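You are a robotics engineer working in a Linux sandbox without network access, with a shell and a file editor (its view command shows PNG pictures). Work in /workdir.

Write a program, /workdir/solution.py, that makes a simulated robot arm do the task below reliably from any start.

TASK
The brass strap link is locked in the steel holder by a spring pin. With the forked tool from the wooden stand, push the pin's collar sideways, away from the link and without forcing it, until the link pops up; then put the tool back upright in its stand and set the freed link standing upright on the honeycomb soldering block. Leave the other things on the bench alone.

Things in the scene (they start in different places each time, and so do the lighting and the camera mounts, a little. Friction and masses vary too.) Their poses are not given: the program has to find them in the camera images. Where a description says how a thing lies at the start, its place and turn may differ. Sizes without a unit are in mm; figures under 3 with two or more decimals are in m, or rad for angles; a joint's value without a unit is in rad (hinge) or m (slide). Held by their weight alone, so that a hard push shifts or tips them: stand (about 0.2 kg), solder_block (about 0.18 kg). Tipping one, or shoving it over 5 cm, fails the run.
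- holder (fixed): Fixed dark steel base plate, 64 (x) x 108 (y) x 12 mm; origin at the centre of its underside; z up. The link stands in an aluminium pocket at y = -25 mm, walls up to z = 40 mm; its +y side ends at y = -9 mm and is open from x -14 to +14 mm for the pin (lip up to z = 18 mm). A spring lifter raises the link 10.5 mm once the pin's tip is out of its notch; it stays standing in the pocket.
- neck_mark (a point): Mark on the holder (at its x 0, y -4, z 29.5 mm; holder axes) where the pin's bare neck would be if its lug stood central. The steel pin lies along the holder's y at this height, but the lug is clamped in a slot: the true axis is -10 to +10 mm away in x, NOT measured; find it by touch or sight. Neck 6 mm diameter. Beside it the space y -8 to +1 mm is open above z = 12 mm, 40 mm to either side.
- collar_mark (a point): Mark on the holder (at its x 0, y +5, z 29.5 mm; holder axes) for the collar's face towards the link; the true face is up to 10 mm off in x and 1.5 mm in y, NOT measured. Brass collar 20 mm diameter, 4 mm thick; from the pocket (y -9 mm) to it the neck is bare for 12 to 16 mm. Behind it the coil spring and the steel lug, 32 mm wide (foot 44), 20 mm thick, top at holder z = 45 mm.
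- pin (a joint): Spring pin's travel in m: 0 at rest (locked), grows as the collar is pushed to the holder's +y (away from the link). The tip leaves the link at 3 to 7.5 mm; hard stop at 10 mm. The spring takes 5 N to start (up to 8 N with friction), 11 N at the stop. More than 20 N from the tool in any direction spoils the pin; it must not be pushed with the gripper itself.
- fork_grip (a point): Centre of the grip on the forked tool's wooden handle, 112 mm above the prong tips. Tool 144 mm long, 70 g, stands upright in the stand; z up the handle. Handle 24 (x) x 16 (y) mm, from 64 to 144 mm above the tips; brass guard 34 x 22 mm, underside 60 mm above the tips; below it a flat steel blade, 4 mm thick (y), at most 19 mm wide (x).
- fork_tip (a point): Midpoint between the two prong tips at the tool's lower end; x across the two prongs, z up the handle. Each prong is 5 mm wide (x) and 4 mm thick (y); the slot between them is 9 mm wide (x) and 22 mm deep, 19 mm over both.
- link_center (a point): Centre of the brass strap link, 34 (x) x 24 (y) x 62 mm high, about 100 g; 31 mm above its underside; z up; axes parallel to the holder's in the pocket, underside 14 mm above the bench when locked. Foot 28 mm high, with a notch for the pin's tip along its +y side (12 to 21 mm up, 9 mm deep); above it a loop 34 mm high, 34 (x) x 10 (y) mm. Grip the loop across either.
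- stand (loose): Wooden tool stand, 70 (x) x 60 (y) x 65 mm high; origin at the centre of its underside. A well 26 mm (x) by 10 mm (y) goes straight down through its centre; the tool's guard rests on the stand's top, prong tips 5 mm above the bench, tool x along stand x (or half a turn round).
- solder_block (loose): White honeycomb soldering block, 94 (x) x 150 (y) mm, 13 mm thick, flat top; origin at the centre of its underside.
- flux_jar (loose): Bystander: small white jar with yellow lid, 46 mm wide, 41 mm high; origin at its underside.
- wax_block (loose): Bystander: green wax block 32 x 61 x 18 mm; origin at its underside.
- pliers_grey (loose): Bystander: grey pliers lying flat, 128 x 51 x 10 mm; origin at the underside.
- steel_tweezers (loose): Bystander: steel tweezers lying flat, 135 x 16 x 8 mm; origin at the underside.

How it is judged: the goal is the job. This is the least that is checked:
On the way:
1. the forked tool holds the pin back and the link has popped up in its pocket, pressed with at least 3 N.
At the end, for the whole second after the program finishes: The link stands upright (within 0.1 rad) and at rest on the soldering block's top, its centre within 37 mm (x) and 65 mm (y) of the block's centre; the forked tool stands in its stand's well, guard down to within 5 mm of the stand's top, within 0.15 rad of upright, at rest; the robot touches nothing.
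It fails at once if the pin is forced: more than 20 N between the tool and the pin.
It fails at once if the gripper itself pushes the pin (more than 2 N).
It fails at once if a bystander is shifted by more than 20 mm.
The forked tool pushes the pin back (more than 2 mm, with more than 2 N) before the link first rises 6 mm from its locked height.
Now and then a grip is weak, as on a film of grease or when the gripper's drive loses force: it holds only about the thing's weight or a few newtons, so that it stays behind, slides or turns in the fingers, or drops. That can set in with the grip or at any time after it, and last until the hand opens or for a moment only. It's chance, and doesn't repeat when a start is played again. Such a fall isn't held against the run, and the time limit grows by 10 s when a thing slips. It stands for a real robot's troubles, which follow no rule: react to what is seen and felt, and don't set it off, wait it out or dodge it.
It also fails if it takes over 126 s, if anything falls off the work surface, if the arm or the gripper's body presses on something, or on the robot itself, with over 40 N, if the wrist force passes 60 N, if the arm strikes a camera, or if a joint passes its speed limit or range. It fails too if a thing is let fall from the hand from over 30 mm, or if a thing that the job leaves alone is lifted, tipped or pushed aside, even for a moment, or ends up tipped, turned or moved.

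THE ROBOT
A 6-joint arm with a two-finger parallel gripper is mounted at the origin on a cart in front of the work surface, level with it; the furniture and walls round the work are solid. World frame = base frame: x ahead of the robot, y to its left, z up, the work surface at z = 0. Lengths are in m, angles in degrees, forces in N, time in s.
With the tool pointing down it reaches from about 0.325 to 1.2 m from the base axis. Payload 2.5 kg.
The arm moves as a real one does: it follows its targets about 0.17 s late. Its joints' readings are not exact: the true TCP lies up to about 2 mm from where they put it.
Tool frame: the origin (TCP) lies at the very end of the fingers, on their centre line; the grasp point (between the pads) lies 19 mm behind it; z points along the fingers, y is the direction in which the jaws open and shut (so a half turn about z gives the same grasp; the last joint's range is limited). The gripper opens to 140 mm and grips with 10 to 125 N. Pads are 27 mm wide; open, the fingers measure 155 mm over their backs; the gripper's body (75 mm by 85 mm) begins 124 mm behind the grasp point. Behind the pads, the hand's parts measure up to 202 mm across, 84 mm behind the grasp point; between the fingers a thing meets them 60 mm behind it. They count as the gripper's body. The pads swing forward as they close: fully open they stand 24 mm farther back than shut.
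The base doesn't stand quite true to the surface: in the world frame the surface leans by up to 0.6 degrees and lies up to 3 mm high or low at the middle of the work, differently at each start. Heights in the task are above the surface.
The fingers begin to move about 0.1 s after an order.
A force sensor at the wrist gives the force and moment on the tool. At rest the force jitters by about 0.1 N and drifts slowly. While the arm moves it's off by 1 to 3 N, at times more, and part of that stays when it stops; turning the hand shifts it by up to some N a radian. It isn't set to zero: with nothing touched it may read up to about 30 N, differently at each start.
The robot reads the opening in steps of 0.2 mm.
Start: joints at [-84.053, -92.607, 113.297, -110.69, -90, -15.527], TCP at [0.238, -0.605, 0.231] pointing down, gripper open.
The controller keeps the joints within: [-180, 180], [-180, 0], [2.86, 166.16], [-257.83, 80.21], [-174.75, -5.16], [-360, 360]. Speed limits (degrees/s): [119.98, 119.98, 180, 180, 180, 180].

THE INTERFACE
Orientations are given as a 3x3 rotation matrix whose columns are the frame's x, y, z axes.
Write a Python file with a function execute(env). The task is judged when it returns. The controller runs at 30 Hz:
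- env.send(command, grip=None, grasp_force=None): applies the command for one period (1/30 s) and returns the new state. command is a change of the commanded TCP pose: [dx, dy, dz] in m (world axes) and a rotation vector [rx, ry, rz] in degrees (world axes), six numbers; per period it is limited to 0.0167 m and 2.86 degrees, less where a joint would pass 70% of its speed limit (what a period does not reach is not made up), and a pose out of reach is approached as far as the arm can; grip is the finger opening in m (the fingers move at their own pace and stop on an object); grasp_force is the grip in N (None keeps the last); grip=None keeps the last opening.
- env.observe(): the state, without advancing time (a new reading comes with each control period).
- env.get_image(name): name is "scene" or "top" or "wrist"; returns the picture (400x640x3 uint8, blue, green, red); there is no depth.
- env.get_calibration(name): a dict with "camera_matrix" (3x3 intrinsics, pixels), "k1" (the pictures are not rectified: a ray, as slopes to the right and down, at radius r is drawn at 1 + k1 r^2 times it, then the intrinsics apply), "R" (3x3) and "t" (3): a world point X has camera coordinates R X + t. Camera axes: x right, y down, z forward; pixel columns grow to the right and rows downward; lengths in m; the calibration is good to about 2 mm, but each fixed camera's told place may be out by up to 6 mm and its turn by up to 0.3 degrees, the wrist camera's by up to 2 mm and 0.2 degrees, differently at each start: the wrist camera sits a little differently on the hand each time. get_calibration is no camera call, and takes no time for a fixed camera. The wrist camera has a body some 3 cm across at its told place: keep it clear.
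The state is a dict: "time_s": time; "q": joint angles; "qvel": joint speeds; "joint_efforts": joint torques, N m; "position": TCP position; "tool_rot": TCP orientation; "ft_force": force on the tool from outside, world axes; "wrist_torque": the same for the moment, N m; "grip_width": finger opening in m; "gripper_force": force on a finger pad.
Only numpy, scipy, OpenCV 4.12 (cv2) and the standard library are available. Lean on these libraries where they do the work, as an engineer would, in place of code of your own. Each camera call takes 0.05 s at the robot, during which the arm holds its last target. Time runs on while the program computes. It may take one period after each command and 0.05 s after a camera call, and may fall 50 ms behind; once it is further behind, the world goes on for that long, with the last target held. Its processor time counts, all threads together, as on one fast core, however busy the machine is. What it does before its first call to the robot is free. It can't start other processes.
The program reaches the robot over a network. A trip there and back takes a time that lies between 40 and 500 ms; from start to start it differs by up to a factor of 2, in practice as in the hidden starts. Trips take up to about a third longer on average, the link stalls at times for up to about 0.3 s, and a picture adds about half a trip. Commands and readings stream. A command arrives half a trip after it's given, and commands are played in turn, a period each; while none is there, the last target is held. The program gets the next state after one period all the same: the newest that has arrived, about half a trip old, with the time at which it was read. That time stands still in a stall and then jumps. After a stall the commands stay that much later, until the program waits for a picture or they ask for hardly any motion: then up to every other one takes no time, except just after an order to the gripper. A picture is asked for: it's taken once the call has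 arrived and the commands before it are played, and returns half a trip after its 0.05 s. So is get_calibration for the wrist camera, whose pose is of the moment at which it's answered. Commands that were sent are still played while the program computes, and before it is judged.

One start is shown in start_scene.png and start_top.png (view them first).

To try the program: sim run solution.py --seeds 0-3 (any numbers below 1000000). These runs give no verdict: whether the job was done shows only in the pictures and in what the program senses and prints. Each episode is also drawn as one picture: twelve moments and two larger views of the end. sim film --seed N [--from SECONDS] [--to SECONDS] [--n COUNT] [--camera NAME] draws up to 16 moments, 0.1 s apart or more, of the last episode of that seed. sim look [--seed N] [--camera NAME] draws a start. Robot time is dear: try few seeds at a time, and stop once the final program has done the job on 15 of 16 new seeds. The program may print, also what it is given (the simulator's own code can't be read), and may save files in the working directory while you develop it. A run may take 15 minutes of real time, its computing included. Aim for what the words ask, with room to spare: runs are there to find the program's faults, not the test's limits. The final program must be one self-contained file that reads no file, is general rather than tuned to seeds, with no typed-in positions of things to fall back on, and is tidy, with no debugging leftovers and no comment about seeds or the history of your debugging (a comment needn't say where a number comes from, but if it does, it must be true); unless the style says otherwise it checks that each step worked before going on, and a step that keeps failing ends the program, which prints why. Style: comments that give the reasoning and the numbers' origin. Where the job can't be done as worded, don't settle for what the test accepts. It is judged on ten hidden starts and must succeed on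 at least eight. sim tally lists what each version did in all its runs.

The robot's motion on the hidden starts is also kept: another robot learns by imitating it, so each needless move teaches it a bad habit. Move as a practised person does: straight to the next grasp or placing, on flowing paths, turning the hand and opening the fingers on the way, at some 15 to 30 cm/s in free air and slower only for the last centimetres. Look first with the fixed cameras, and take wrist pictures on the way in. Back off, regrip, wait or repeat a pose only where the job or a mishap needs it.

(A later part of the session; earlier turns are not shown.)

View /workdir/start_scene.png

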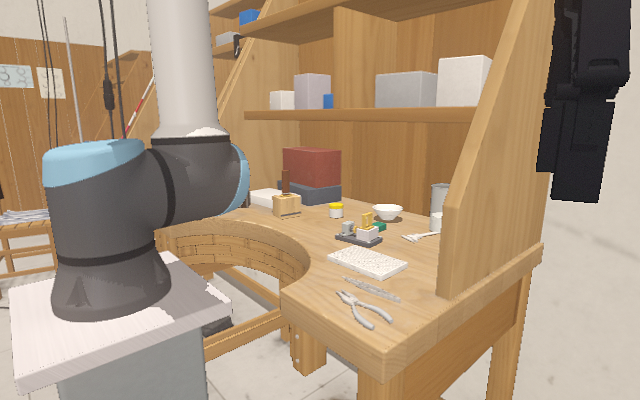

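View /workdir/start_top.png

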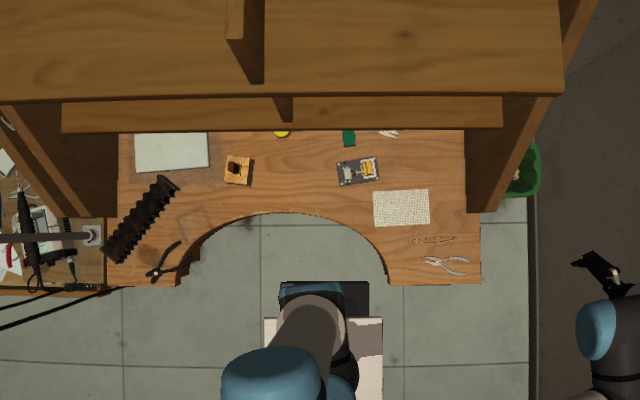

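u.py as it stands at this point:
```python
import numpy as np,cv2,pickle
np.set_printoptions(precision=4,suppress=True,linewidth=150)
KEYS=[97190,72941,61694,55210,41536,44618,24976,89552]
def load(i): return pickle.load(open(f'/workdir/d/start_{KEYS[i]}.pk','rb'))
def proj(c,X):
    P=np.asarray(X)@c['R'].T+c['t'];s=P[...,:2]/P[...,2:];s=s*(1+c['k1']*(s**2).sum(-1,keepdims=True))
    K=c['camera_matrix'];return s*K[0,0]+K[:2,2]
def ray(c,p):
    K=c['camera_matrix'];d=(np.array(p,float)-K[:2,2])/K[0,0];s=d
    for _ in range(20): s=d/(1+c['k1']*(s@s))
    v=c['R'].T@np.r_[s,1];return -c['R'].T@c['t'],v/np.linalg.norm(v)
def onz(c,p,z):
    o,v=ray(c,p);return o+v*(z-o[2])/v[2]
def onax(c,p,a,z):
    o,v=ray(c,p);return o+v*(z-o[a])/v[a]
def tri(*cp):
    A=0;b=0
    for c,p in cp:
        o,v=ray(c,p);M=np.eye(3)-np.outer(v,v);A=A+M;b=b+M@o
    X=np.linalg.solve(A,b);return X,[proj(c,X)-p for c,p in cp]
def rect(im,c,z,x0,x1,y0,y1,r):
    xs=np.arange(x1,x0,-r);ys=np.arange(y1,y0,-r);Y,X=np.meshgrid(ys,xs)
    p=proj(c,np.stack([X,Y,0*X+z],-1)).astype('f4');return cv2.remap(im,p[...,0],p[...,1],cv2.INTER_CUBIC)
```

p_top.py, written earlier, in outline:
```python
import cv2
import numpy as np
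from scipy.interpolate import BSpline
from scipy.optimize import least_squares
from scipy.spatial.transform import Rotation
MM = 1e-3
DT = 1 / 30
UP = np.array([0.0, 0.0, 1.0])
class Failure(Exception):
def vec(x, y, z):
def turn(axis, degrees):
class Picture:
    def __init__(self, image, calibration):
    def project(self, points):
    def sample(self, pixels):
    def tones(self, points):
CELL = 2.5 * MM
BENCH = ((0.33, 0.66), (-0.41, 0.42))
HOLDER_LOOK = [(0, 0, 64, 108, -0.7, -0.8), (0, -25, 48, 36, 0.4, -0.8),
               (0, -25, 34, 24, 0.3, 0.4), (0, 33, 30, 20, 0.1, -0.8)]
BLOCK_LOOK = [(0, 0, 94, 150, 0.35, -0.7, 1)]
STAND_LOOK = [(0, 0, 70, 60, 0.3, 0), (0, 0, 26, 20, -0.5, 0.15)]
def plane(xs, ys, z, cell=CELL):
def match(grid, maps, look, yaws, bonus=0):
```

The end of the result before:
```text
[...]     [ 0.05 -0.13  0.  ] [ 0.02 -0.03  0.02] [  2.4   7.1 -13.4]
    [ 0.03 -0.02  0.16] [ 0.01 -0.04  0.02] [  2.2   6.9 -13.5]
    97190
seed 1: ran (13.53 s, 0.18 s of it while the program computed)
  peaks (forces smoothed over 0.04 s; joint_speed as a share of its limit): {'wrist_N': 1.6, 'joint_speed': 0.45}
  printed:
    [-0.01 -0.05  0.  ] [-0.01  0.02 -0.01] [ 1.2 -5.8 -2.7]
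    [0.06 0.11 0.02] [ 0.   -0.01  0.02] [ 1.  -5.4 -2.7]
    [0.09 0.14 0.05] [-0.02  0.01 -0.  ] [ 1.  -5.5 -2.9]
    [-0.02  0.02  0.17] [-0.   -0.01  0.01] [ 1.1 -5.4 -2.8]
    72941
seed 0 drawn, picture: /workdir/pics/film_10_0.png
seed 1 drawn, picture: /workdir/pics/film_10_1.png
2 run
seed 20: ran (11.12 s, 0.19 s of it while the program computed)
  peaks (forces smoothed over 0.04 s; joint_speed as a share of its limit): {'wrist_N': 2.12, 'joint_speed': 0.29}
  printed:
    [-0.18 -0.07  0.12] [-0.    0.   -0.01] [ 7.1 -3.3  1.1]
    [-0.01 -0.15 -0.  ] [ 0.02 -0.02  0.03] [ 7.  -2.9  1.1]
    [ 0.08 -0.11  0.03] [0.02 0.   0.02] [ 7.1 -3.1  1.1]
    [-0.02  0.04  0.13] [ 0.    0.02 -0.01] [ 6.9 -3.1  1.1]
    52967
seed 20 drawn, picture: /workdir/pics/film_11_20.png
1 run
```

```bash
cd /workdir; python3 -c "
from u import *
Ds=[pickle.load(open(f'd/pr_{k}.pk','rb')) for k in(97190,72941,52967)]
cv2.imwrite('m.png',np.hstack([np.vstack([w[0] for w in D['w']]+[D['scene'][0]]) for D in Ds]))
O=[]
for D in Ds:
  r=[]
  for i,X in((0,D['sv'][2][1]+[0,0,.065]),(2,D['sv'][0][1]+[0,0,.03]),(3,D['sv'][0][1]+[0,0,.03])):
    im,c=D['w'][i][:2];p=proj(c,X);n=(60,70,90,90)[i-(i==2)]
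    r.append(cv2.resize(cv2.getRectSubPix(im,(2*n+1,2*n+1),tuple(p.round())),(600,600),interpolation=cv2.INTER_CUBIC))
  O.append(np.vstack(r))
cv2.imwrite('m2.png',np.hstack(O))
"
```

View /workdir/m.png

View /workdir/m2.png

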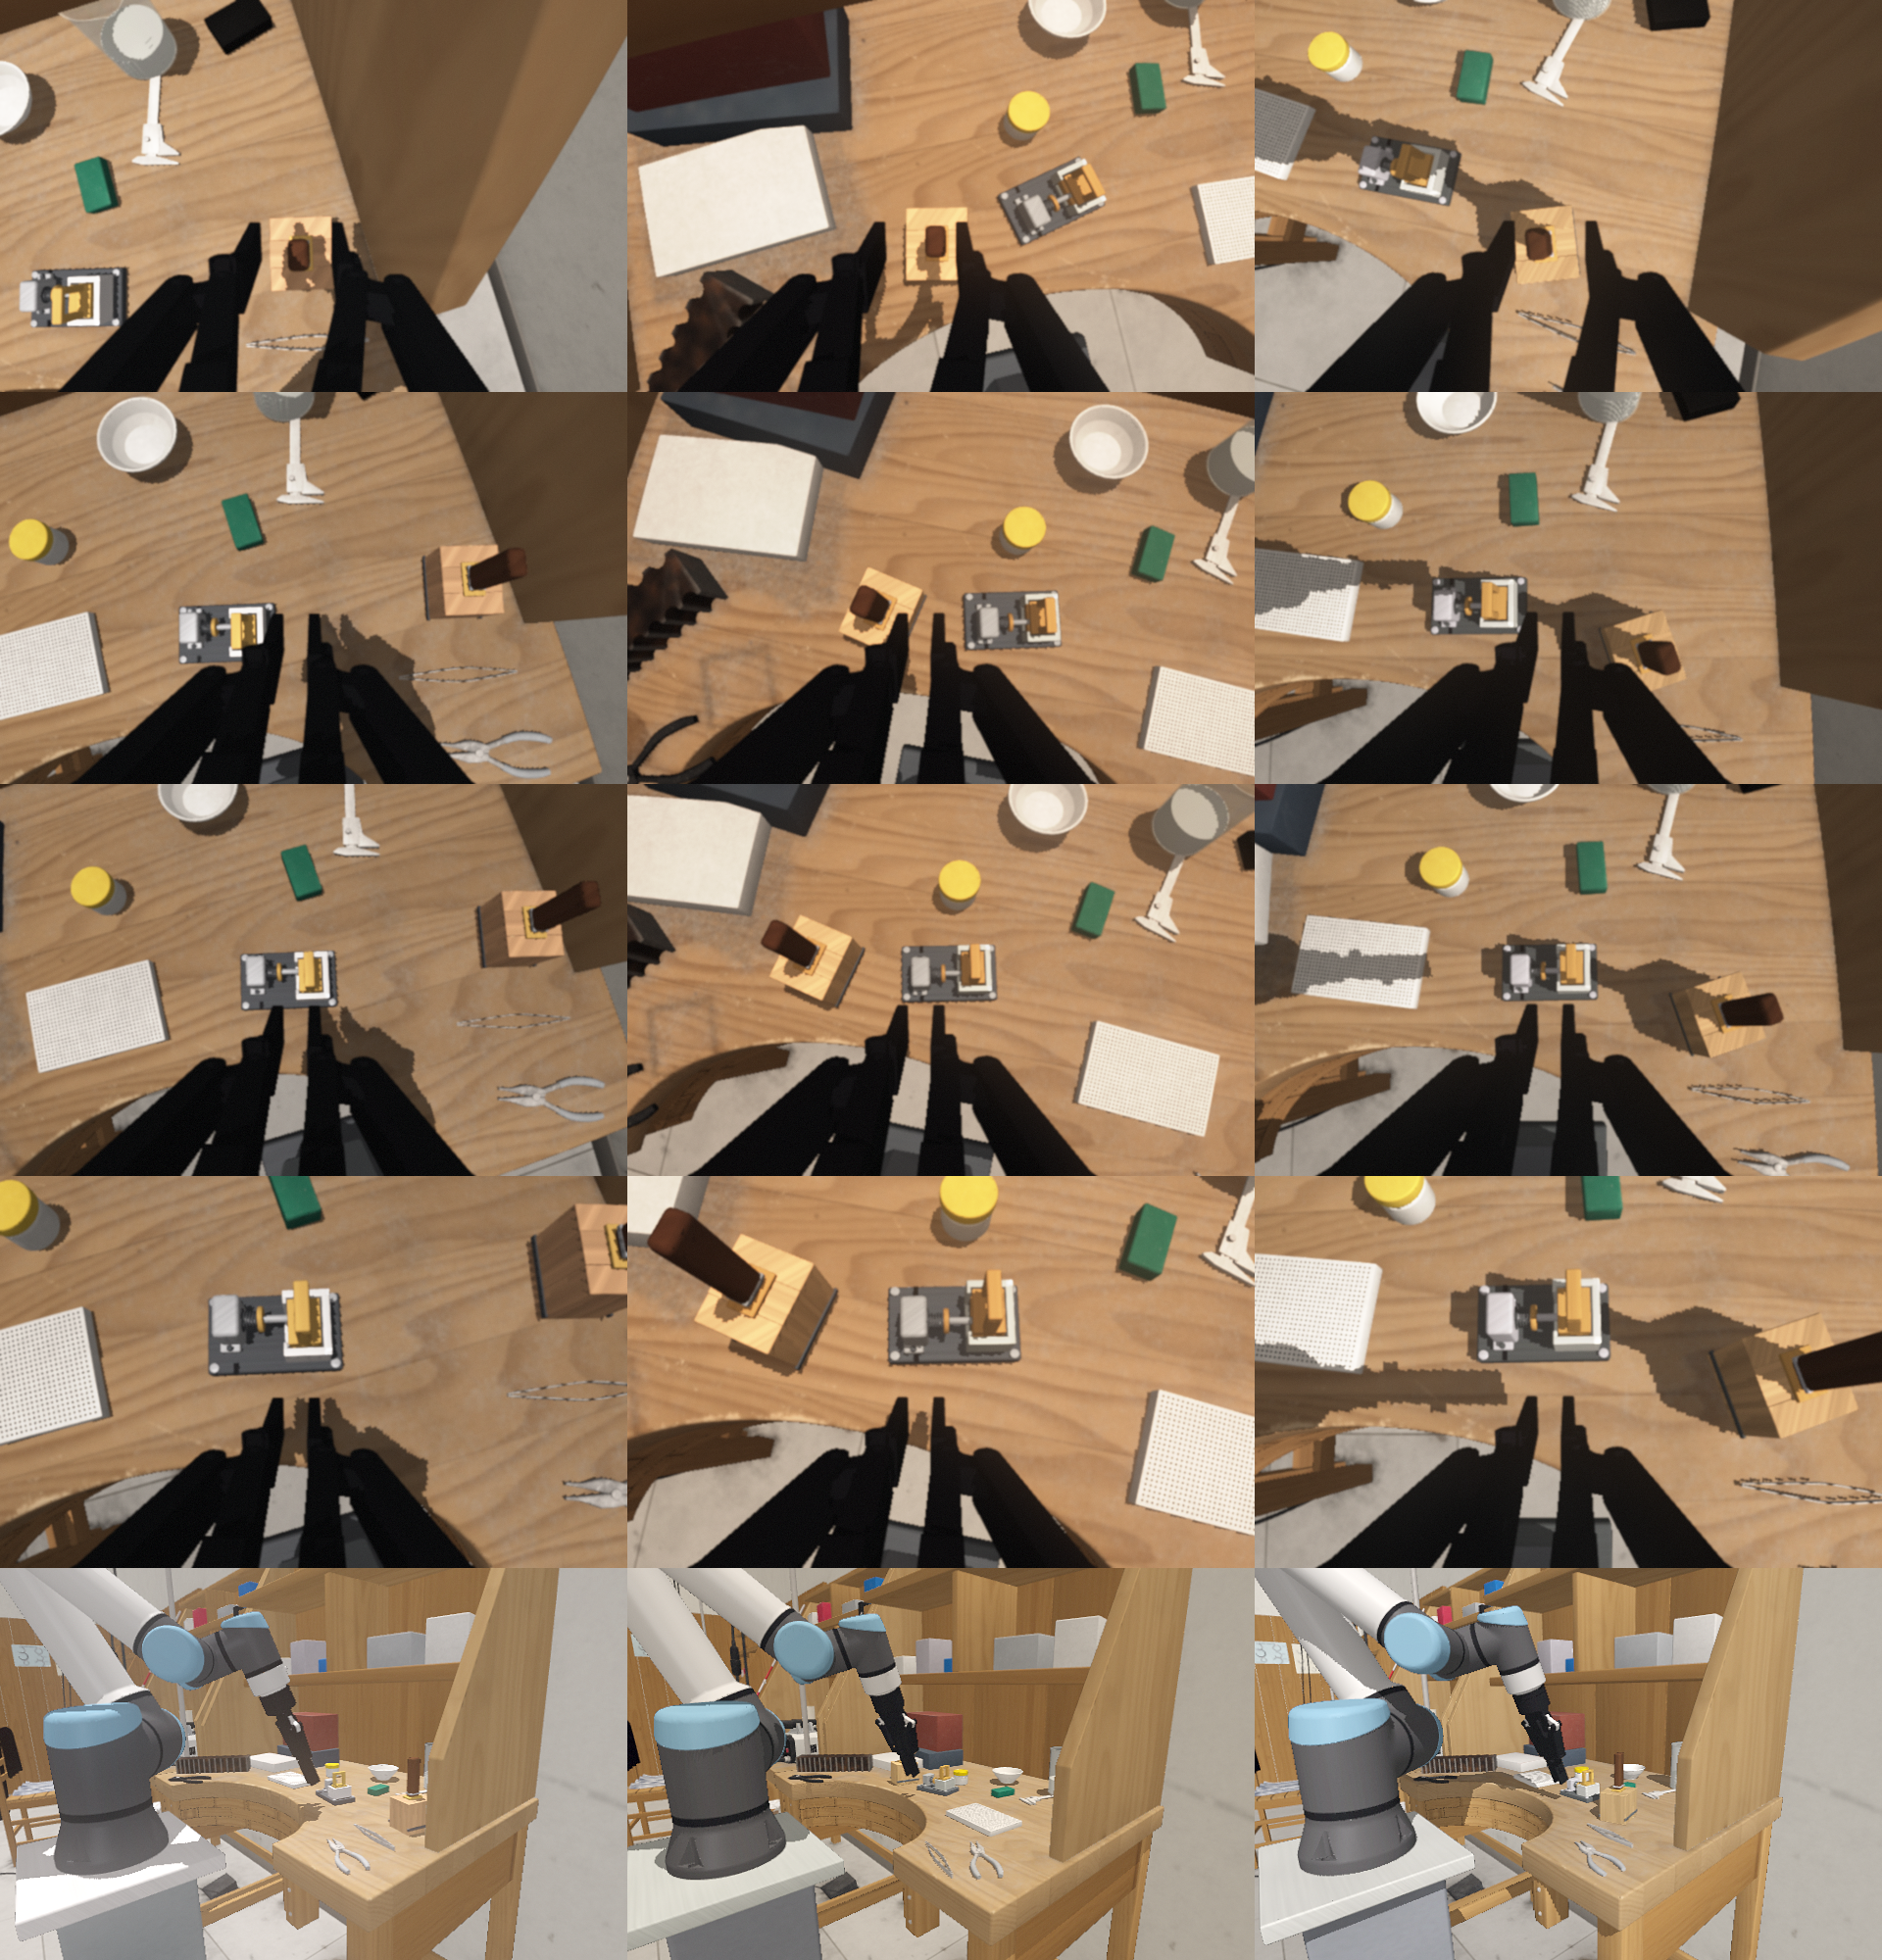

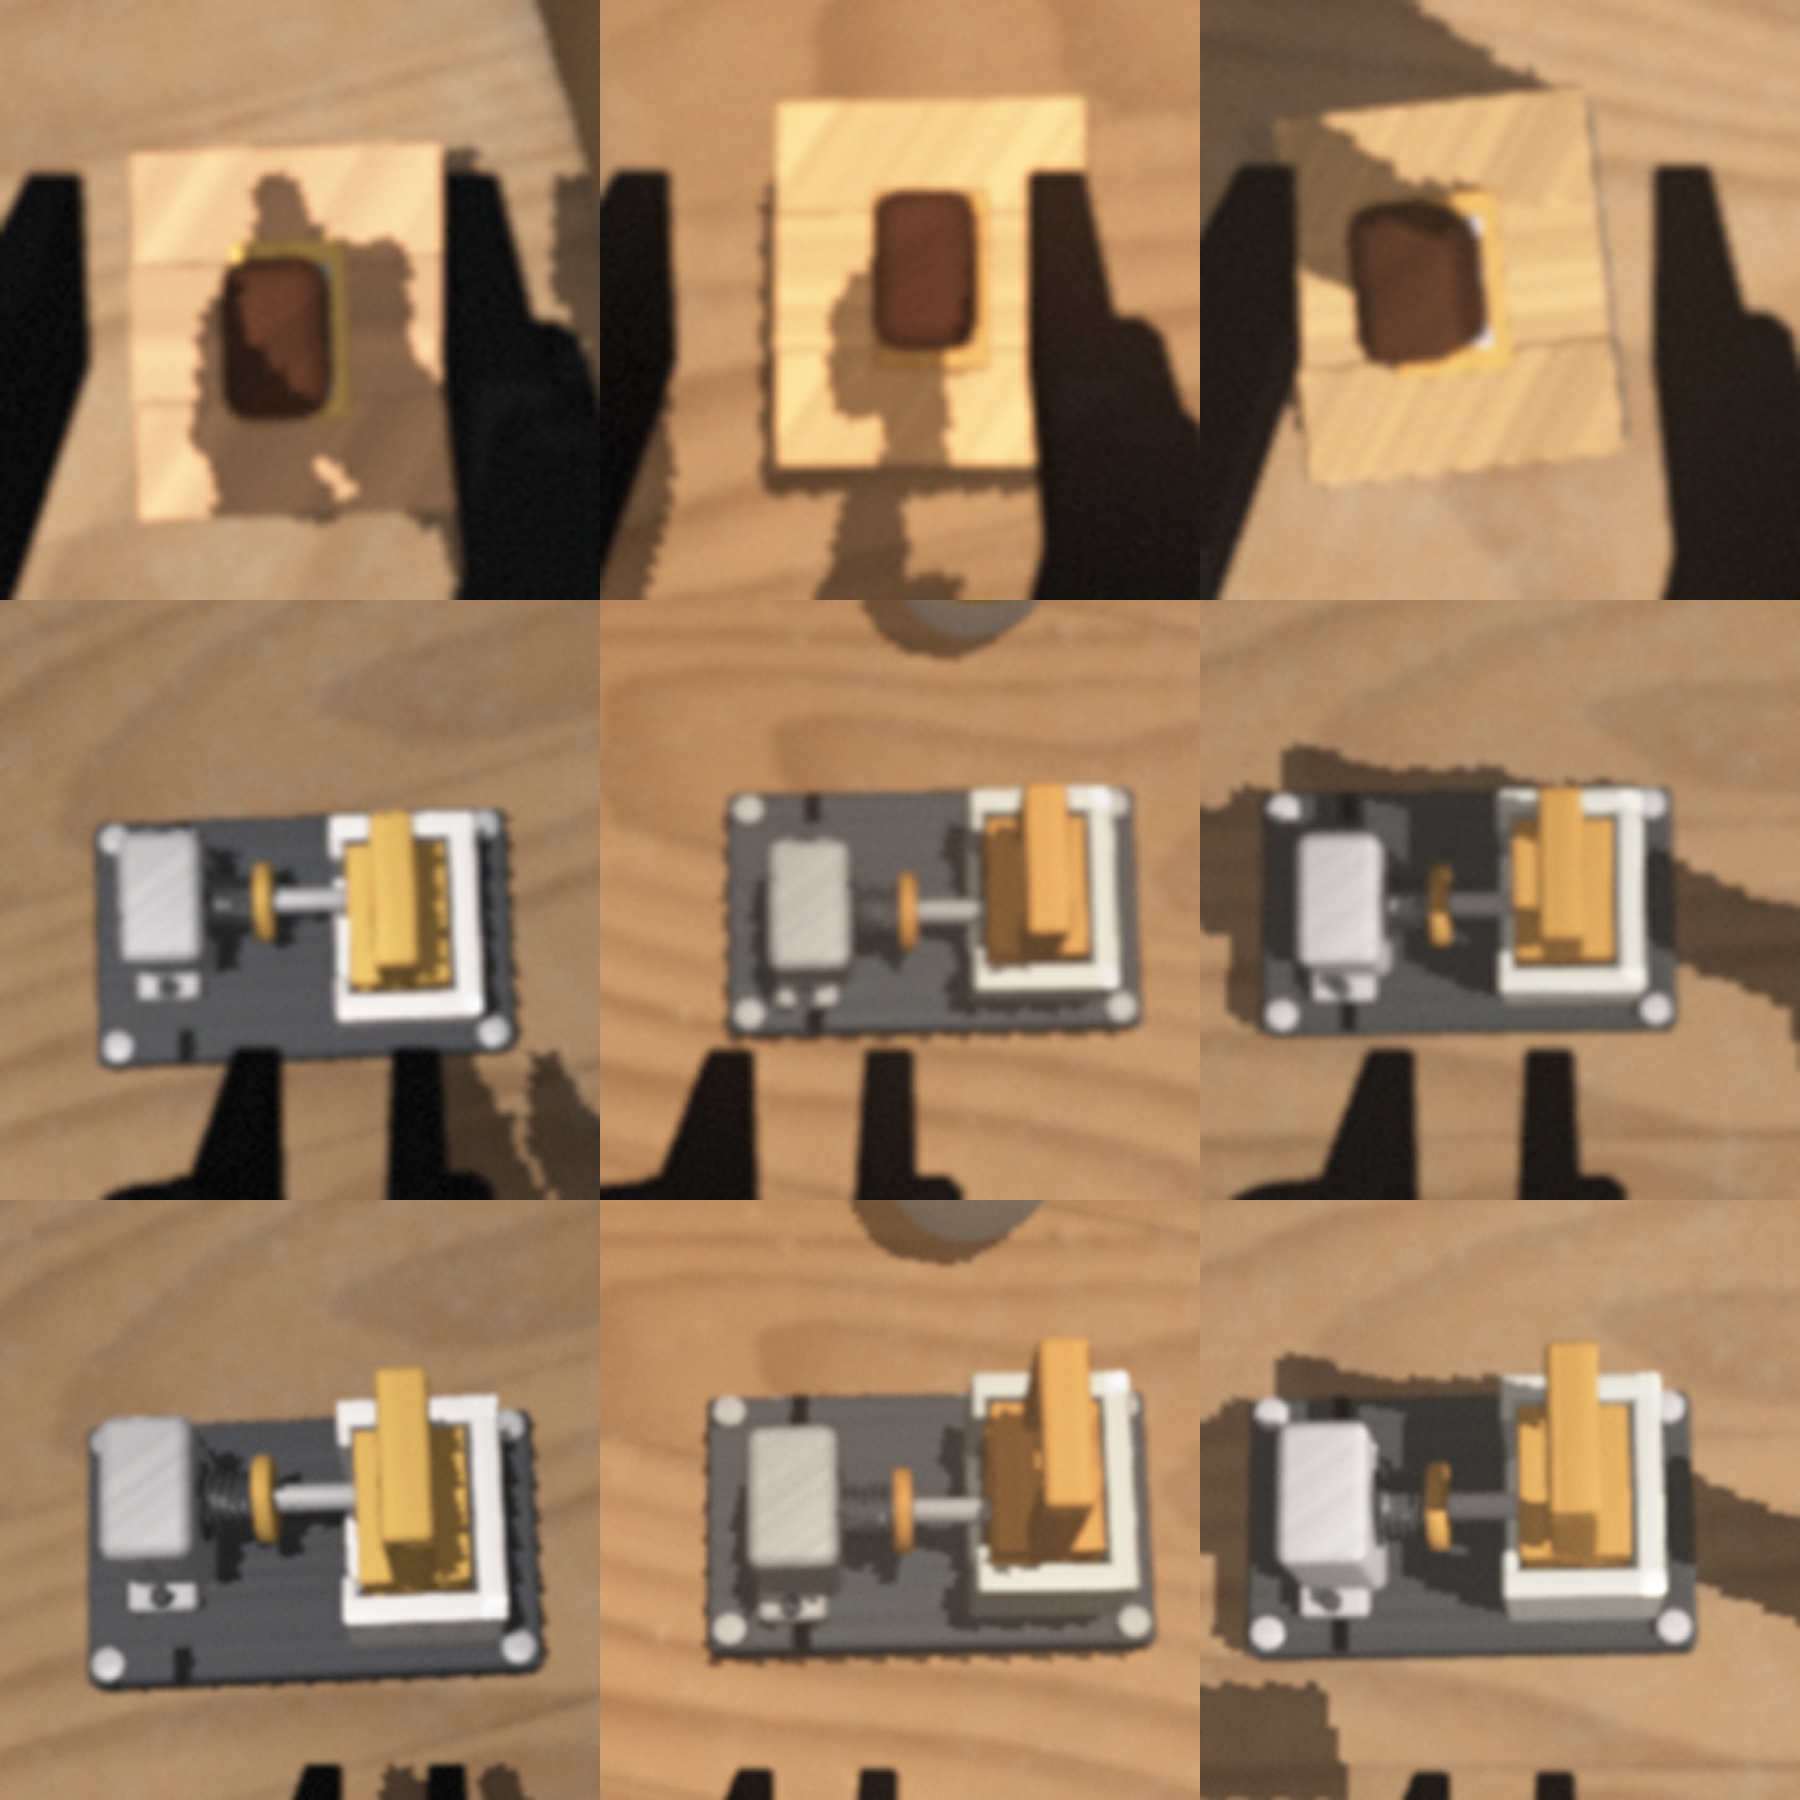

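```bash
cd /workdir; cat > p_fit.py <<'E'
from p_top import *
BRIGHT, DARK = np.array([1, 1, 1]) / 3, np.array([-1, -1, -1]) / 3
STEEL, BRASS, GREY = np.array([1, 0, 0]), np.array([-1.2, 0.7, 0.3]), np.array([1.3, 0, -1])

def line(a, b, colour, pieces=1):
    ends = np.linspace(vec(*a), vec(*b), pieces + 1)
    return [(p, q, colour) for p, q in zip(ends, ends[1:])]

def rectangle(x, y, z, width, depth, colour, corner=1.5, pieces=2):
    w, d = width / 2, depth / 2
    return [e for s in (1, -1) for e in
            line((x + s * w, y - s * (d - corner), z), (x + s * w, y + s * (d - corner), z), colour, pieces)
            + line((x + s * (w - corner), y + s * d, z), (x - s * (w - corner), y + s * d, z), colour, pieces)]

def placed(edges, origin, rotation=np.eye(3)):
    edges = np.array(edges)
    edges[:, :2] = edges[:, :2] @ rotation.T + origin
    return edges

def drawn(picture, edges):
    a, b = picture.project(edges[:, 0]), picture.project(edges[:, 1])
    along = b - a
    return (a + b) / 2, along, along[:, ::-1] * [-1, 1] / np.linalg.norm(along, axis=1, keepdims=True)

def steps(picture, edges, reach):
    middle, along, out = drawn(picture, edges)
    across = np.arange(-reach - 0.5, reach + 0.51, 0.125)
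    pixels = (middle[:, None, None] + across[:, None, None] * out[:, None, None]
              + np.linspace(-0.5, 0.5, 7)[:, None] * along[:, None, None])
    colours = picture.sample(pixels.reshape(len(edges), -1, 2)).reshape(*pixels.shape[:3], 3).mean(2)
    profile = cv2.GaussianBlur((colours * edges[:, None, 2]).sum(-1), (17, 1), 3, borderType=cv2.BORDER_REPLICATE)
    drop = profile[:, :-8] - profile[:, 8:]
    return middle + across[4:-4][drop.argmax(1), None] * out, out, np.clip(drop.max(1) / 8, 0, 1)

def search(picture, model, guesses, reach):
    best = (-1,)
    shifts = np.dstack(np.mgrid[-reach:reach + 1, -reach:reach + 1]).reshape(-1, 2)
    for guess in guesses:
        edges = model(guess)
        middle, _, out = drawn(picture, edges)
        drop = picture.sample((middle - out)[:, None] + shifts) - picture.sample((middle + out)[:, None] + shifts)
        score = np.sqrt(np.clip((drop * edges[:, None, 2]).sum(-1), 0, 40)).mean(0)
        if score.max() > best[0]:
            best = (score.max(), guess, middle + shifts[score.argmax()], out)
    return best[1:]

def show(P,edges,n=70,S=600):
    c=P.project(edges[:,:2].reshape(-1,3));c=((c.max(0)+c.min(0))/2).round()
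    v=cv2.resize(cv2.getRectSubPix(P.image.astype('u1'),(2*n+1,2*n+1),tuple(c)),(S,S),interpolation=cv2.INTER_CUBIC);k=S/(2*n+1)
    for e in edges:
        p=((P.project(e[:2])-c+n+.5)*k-.5)*16;cv2.line(v,tuple(p[0].astype(int)),tuple(p[1].astype(int)),(0,255,0),1,cv2.LINE_AA,4)
    return v
E
cat > cal.py <<'E'
from u import *
from p_fit import *
Ds=[pickle.load(open(f'd/pr_{k}.pk','rb')) for k in(97190,72941,52967)]
def hm(p,g):
    sx,sy,sz,sd,pw,pd,py,ly,lw,ld,W,Dp=g
    e=rectangle(0,0,11,W,Dp,GREY,5,4)+rectangle(0,py,40,pw,pd,STEEL,1.5,3)
    for a in(1,-1):
        for b in(1,-1): e+=rectangle(a*sx,b*sy,sz,sd,sd,STEEL,sd/2-.7,1)
    x,y=p[4:6]
    e+=rectangle(x,ly,44.5,lw,ld,STEEL,3,2)+rectangle(x,7+y,29.5,20,4,BRASS,1.2,1)
    e+=line((x+3,-7,29.5),(x+3,2,29.5),STEEL,2)+line((x-3,2,29.5),(x-3,-7,29.5),STEEL,2)
    return placed(e,vec(*p[:3]),turn('z',p[3]))
g=np.array([26,48,13.5,8,48,35,-26.5,33,32,20,64,108.])
Ps=[[Picture(*w[:2]) for w in D['w'][1:]] for D in Ds]
ps=[]
for D,P in zip(Ds,Ps):
    h=D['sv'][0];m=lambda p:hm(p,g)
    p,t,o=search(P[2],m,[np.r_[h[1]*1e3,h[2]+a,x,0] for a in(-2,0,2) for x in range(-9,10,3)],22)
    p=least_squares(lambda q:((drawn(P[2],m(q))[0]-t)*o).sum(1),p).x;ps.append(p)
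X=np.r_[g,np.ravel(ps)];n=len(g)
for reach in(3,2,1.5):
    T=[[steps(q,hm(X[n+6*i:][:6],X[:n]),reach) for q in P] for i,P in enumerate(Ps)]
    def f(X):
        r=[]
        for i,P in enumerate(Ps):
            e=hm(X[n+6*i:][:6],X[:n]);r+=[((drawn(q,e)[0]-t)*o).sum(1)*w for q,(t,o,w) in zip(P,T[i])]
        return np.concatenate(r)
    r=least_squares(f,X,loss='cauchy',f_scale=.3,max_nfev=25);X=r.x;print(X[:n],np.median(abs(r.fun)))
print(X[n:].reshape(-1,6))
for i,P in enumerate(Ps):
    for q,(t,o,w) in zip(P,T[i]):
        print(i,least_squares(lambda p:((drawn(q,hm(p,X[:n]))[0]-t)*o).sum(1)*w,X[n+6*i:][:6],loss='cauchy',f_scale=.3).x)
cv2.imwrite('m.png',np.hstack([np.vstack([show(q,hm(X[n+6*i:][:6],X[:n]),75)[100:500] for q in P]) for i,P in enumerate(Ps)]))
for D in Ds: print(D['c0']['camera_matrix'].ravel(),D['c0']['k1'],D['sv'][0])
E
python3 cal.py
```

View /workdir/m.png

```text
[ 27.0536  48.2402  15.4294   7.1796  50.2202  35.7486 -26.7814  31.1029  30.8484  19.3253  64.0163 108.6544] 0.37367397538511615
[ 27.0801  48.2552  15.4552   7.4094  50.1344  35.9093 -26.7706  31.1497  30.9507  19.093   64.0556 108.628 ] 0.3668973866819951
[ 27.0894  48.0998  15.6409   7.3575  50.2043  35.2368 -26.5269  30.6353  31.0111  18.2113  64.331  108.5887] 0.35554056646100746
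[[511.1817 -58.5696   0.6313 -13.6041   6.58     1.7072]
 [535.6422  52.9389  -2.744   13.2899  -3.3046  -0.0612]
 [518.1396 -48.501   -1.6568   0.9299  -1.5347  -0.9038]]
0 [511.2451 -58.5719   0.486  -13.6743   6.4859   2.9726]
0 [511.4921 -58.0288  -1.2655 -13.53     6.6138   1.3909]
0 [511.1493 -59.3513   0.2915 -13.5996   6.6399   2.3635]
1 [536.838   52.9693  -3.6437  13.8089  -3.9919  -1.1871]
1 [535.6931  52.1312  -4.8881  13.3913  -3.373   -0.2506]
1 [536.3223  53.5066  -4.6234  13.392   -3.4802  -0.3719]
2 [518.8456 -47.8182  -3.0772   0.4715  -1.7843  -1.4322]
2 [518.1701 -48.1605  -2.5783   0.8024  -1.6395  -1.0949]
2 [518.1853 -49.2484  -1.9711   1.0319  -1.4724  -0.1052]
[371.7955   0.     320.2263   0.     371.7955 203.388    0.       0.       1.    ] -0.06253927069490837 (np.float32(0.81539536), array([ 0.5175, -0.06  ,  0.    ]), -16)
[371.7955   0.     320.2263   0.     371.7955 203.388    0.       0.       1.    ] -0.06253927069490837 (np.float32(0.8203481), array([0.5325, 0.06  , 0.    ]), 12)
[371.7955   0.     320.2263   0.     371.7955 203.388    0.       0.       1.    ] -0.06253927069490837 (np.float32(0.75130624), array([ 0.5175, -0.0575,  0.    ]), 0)
```

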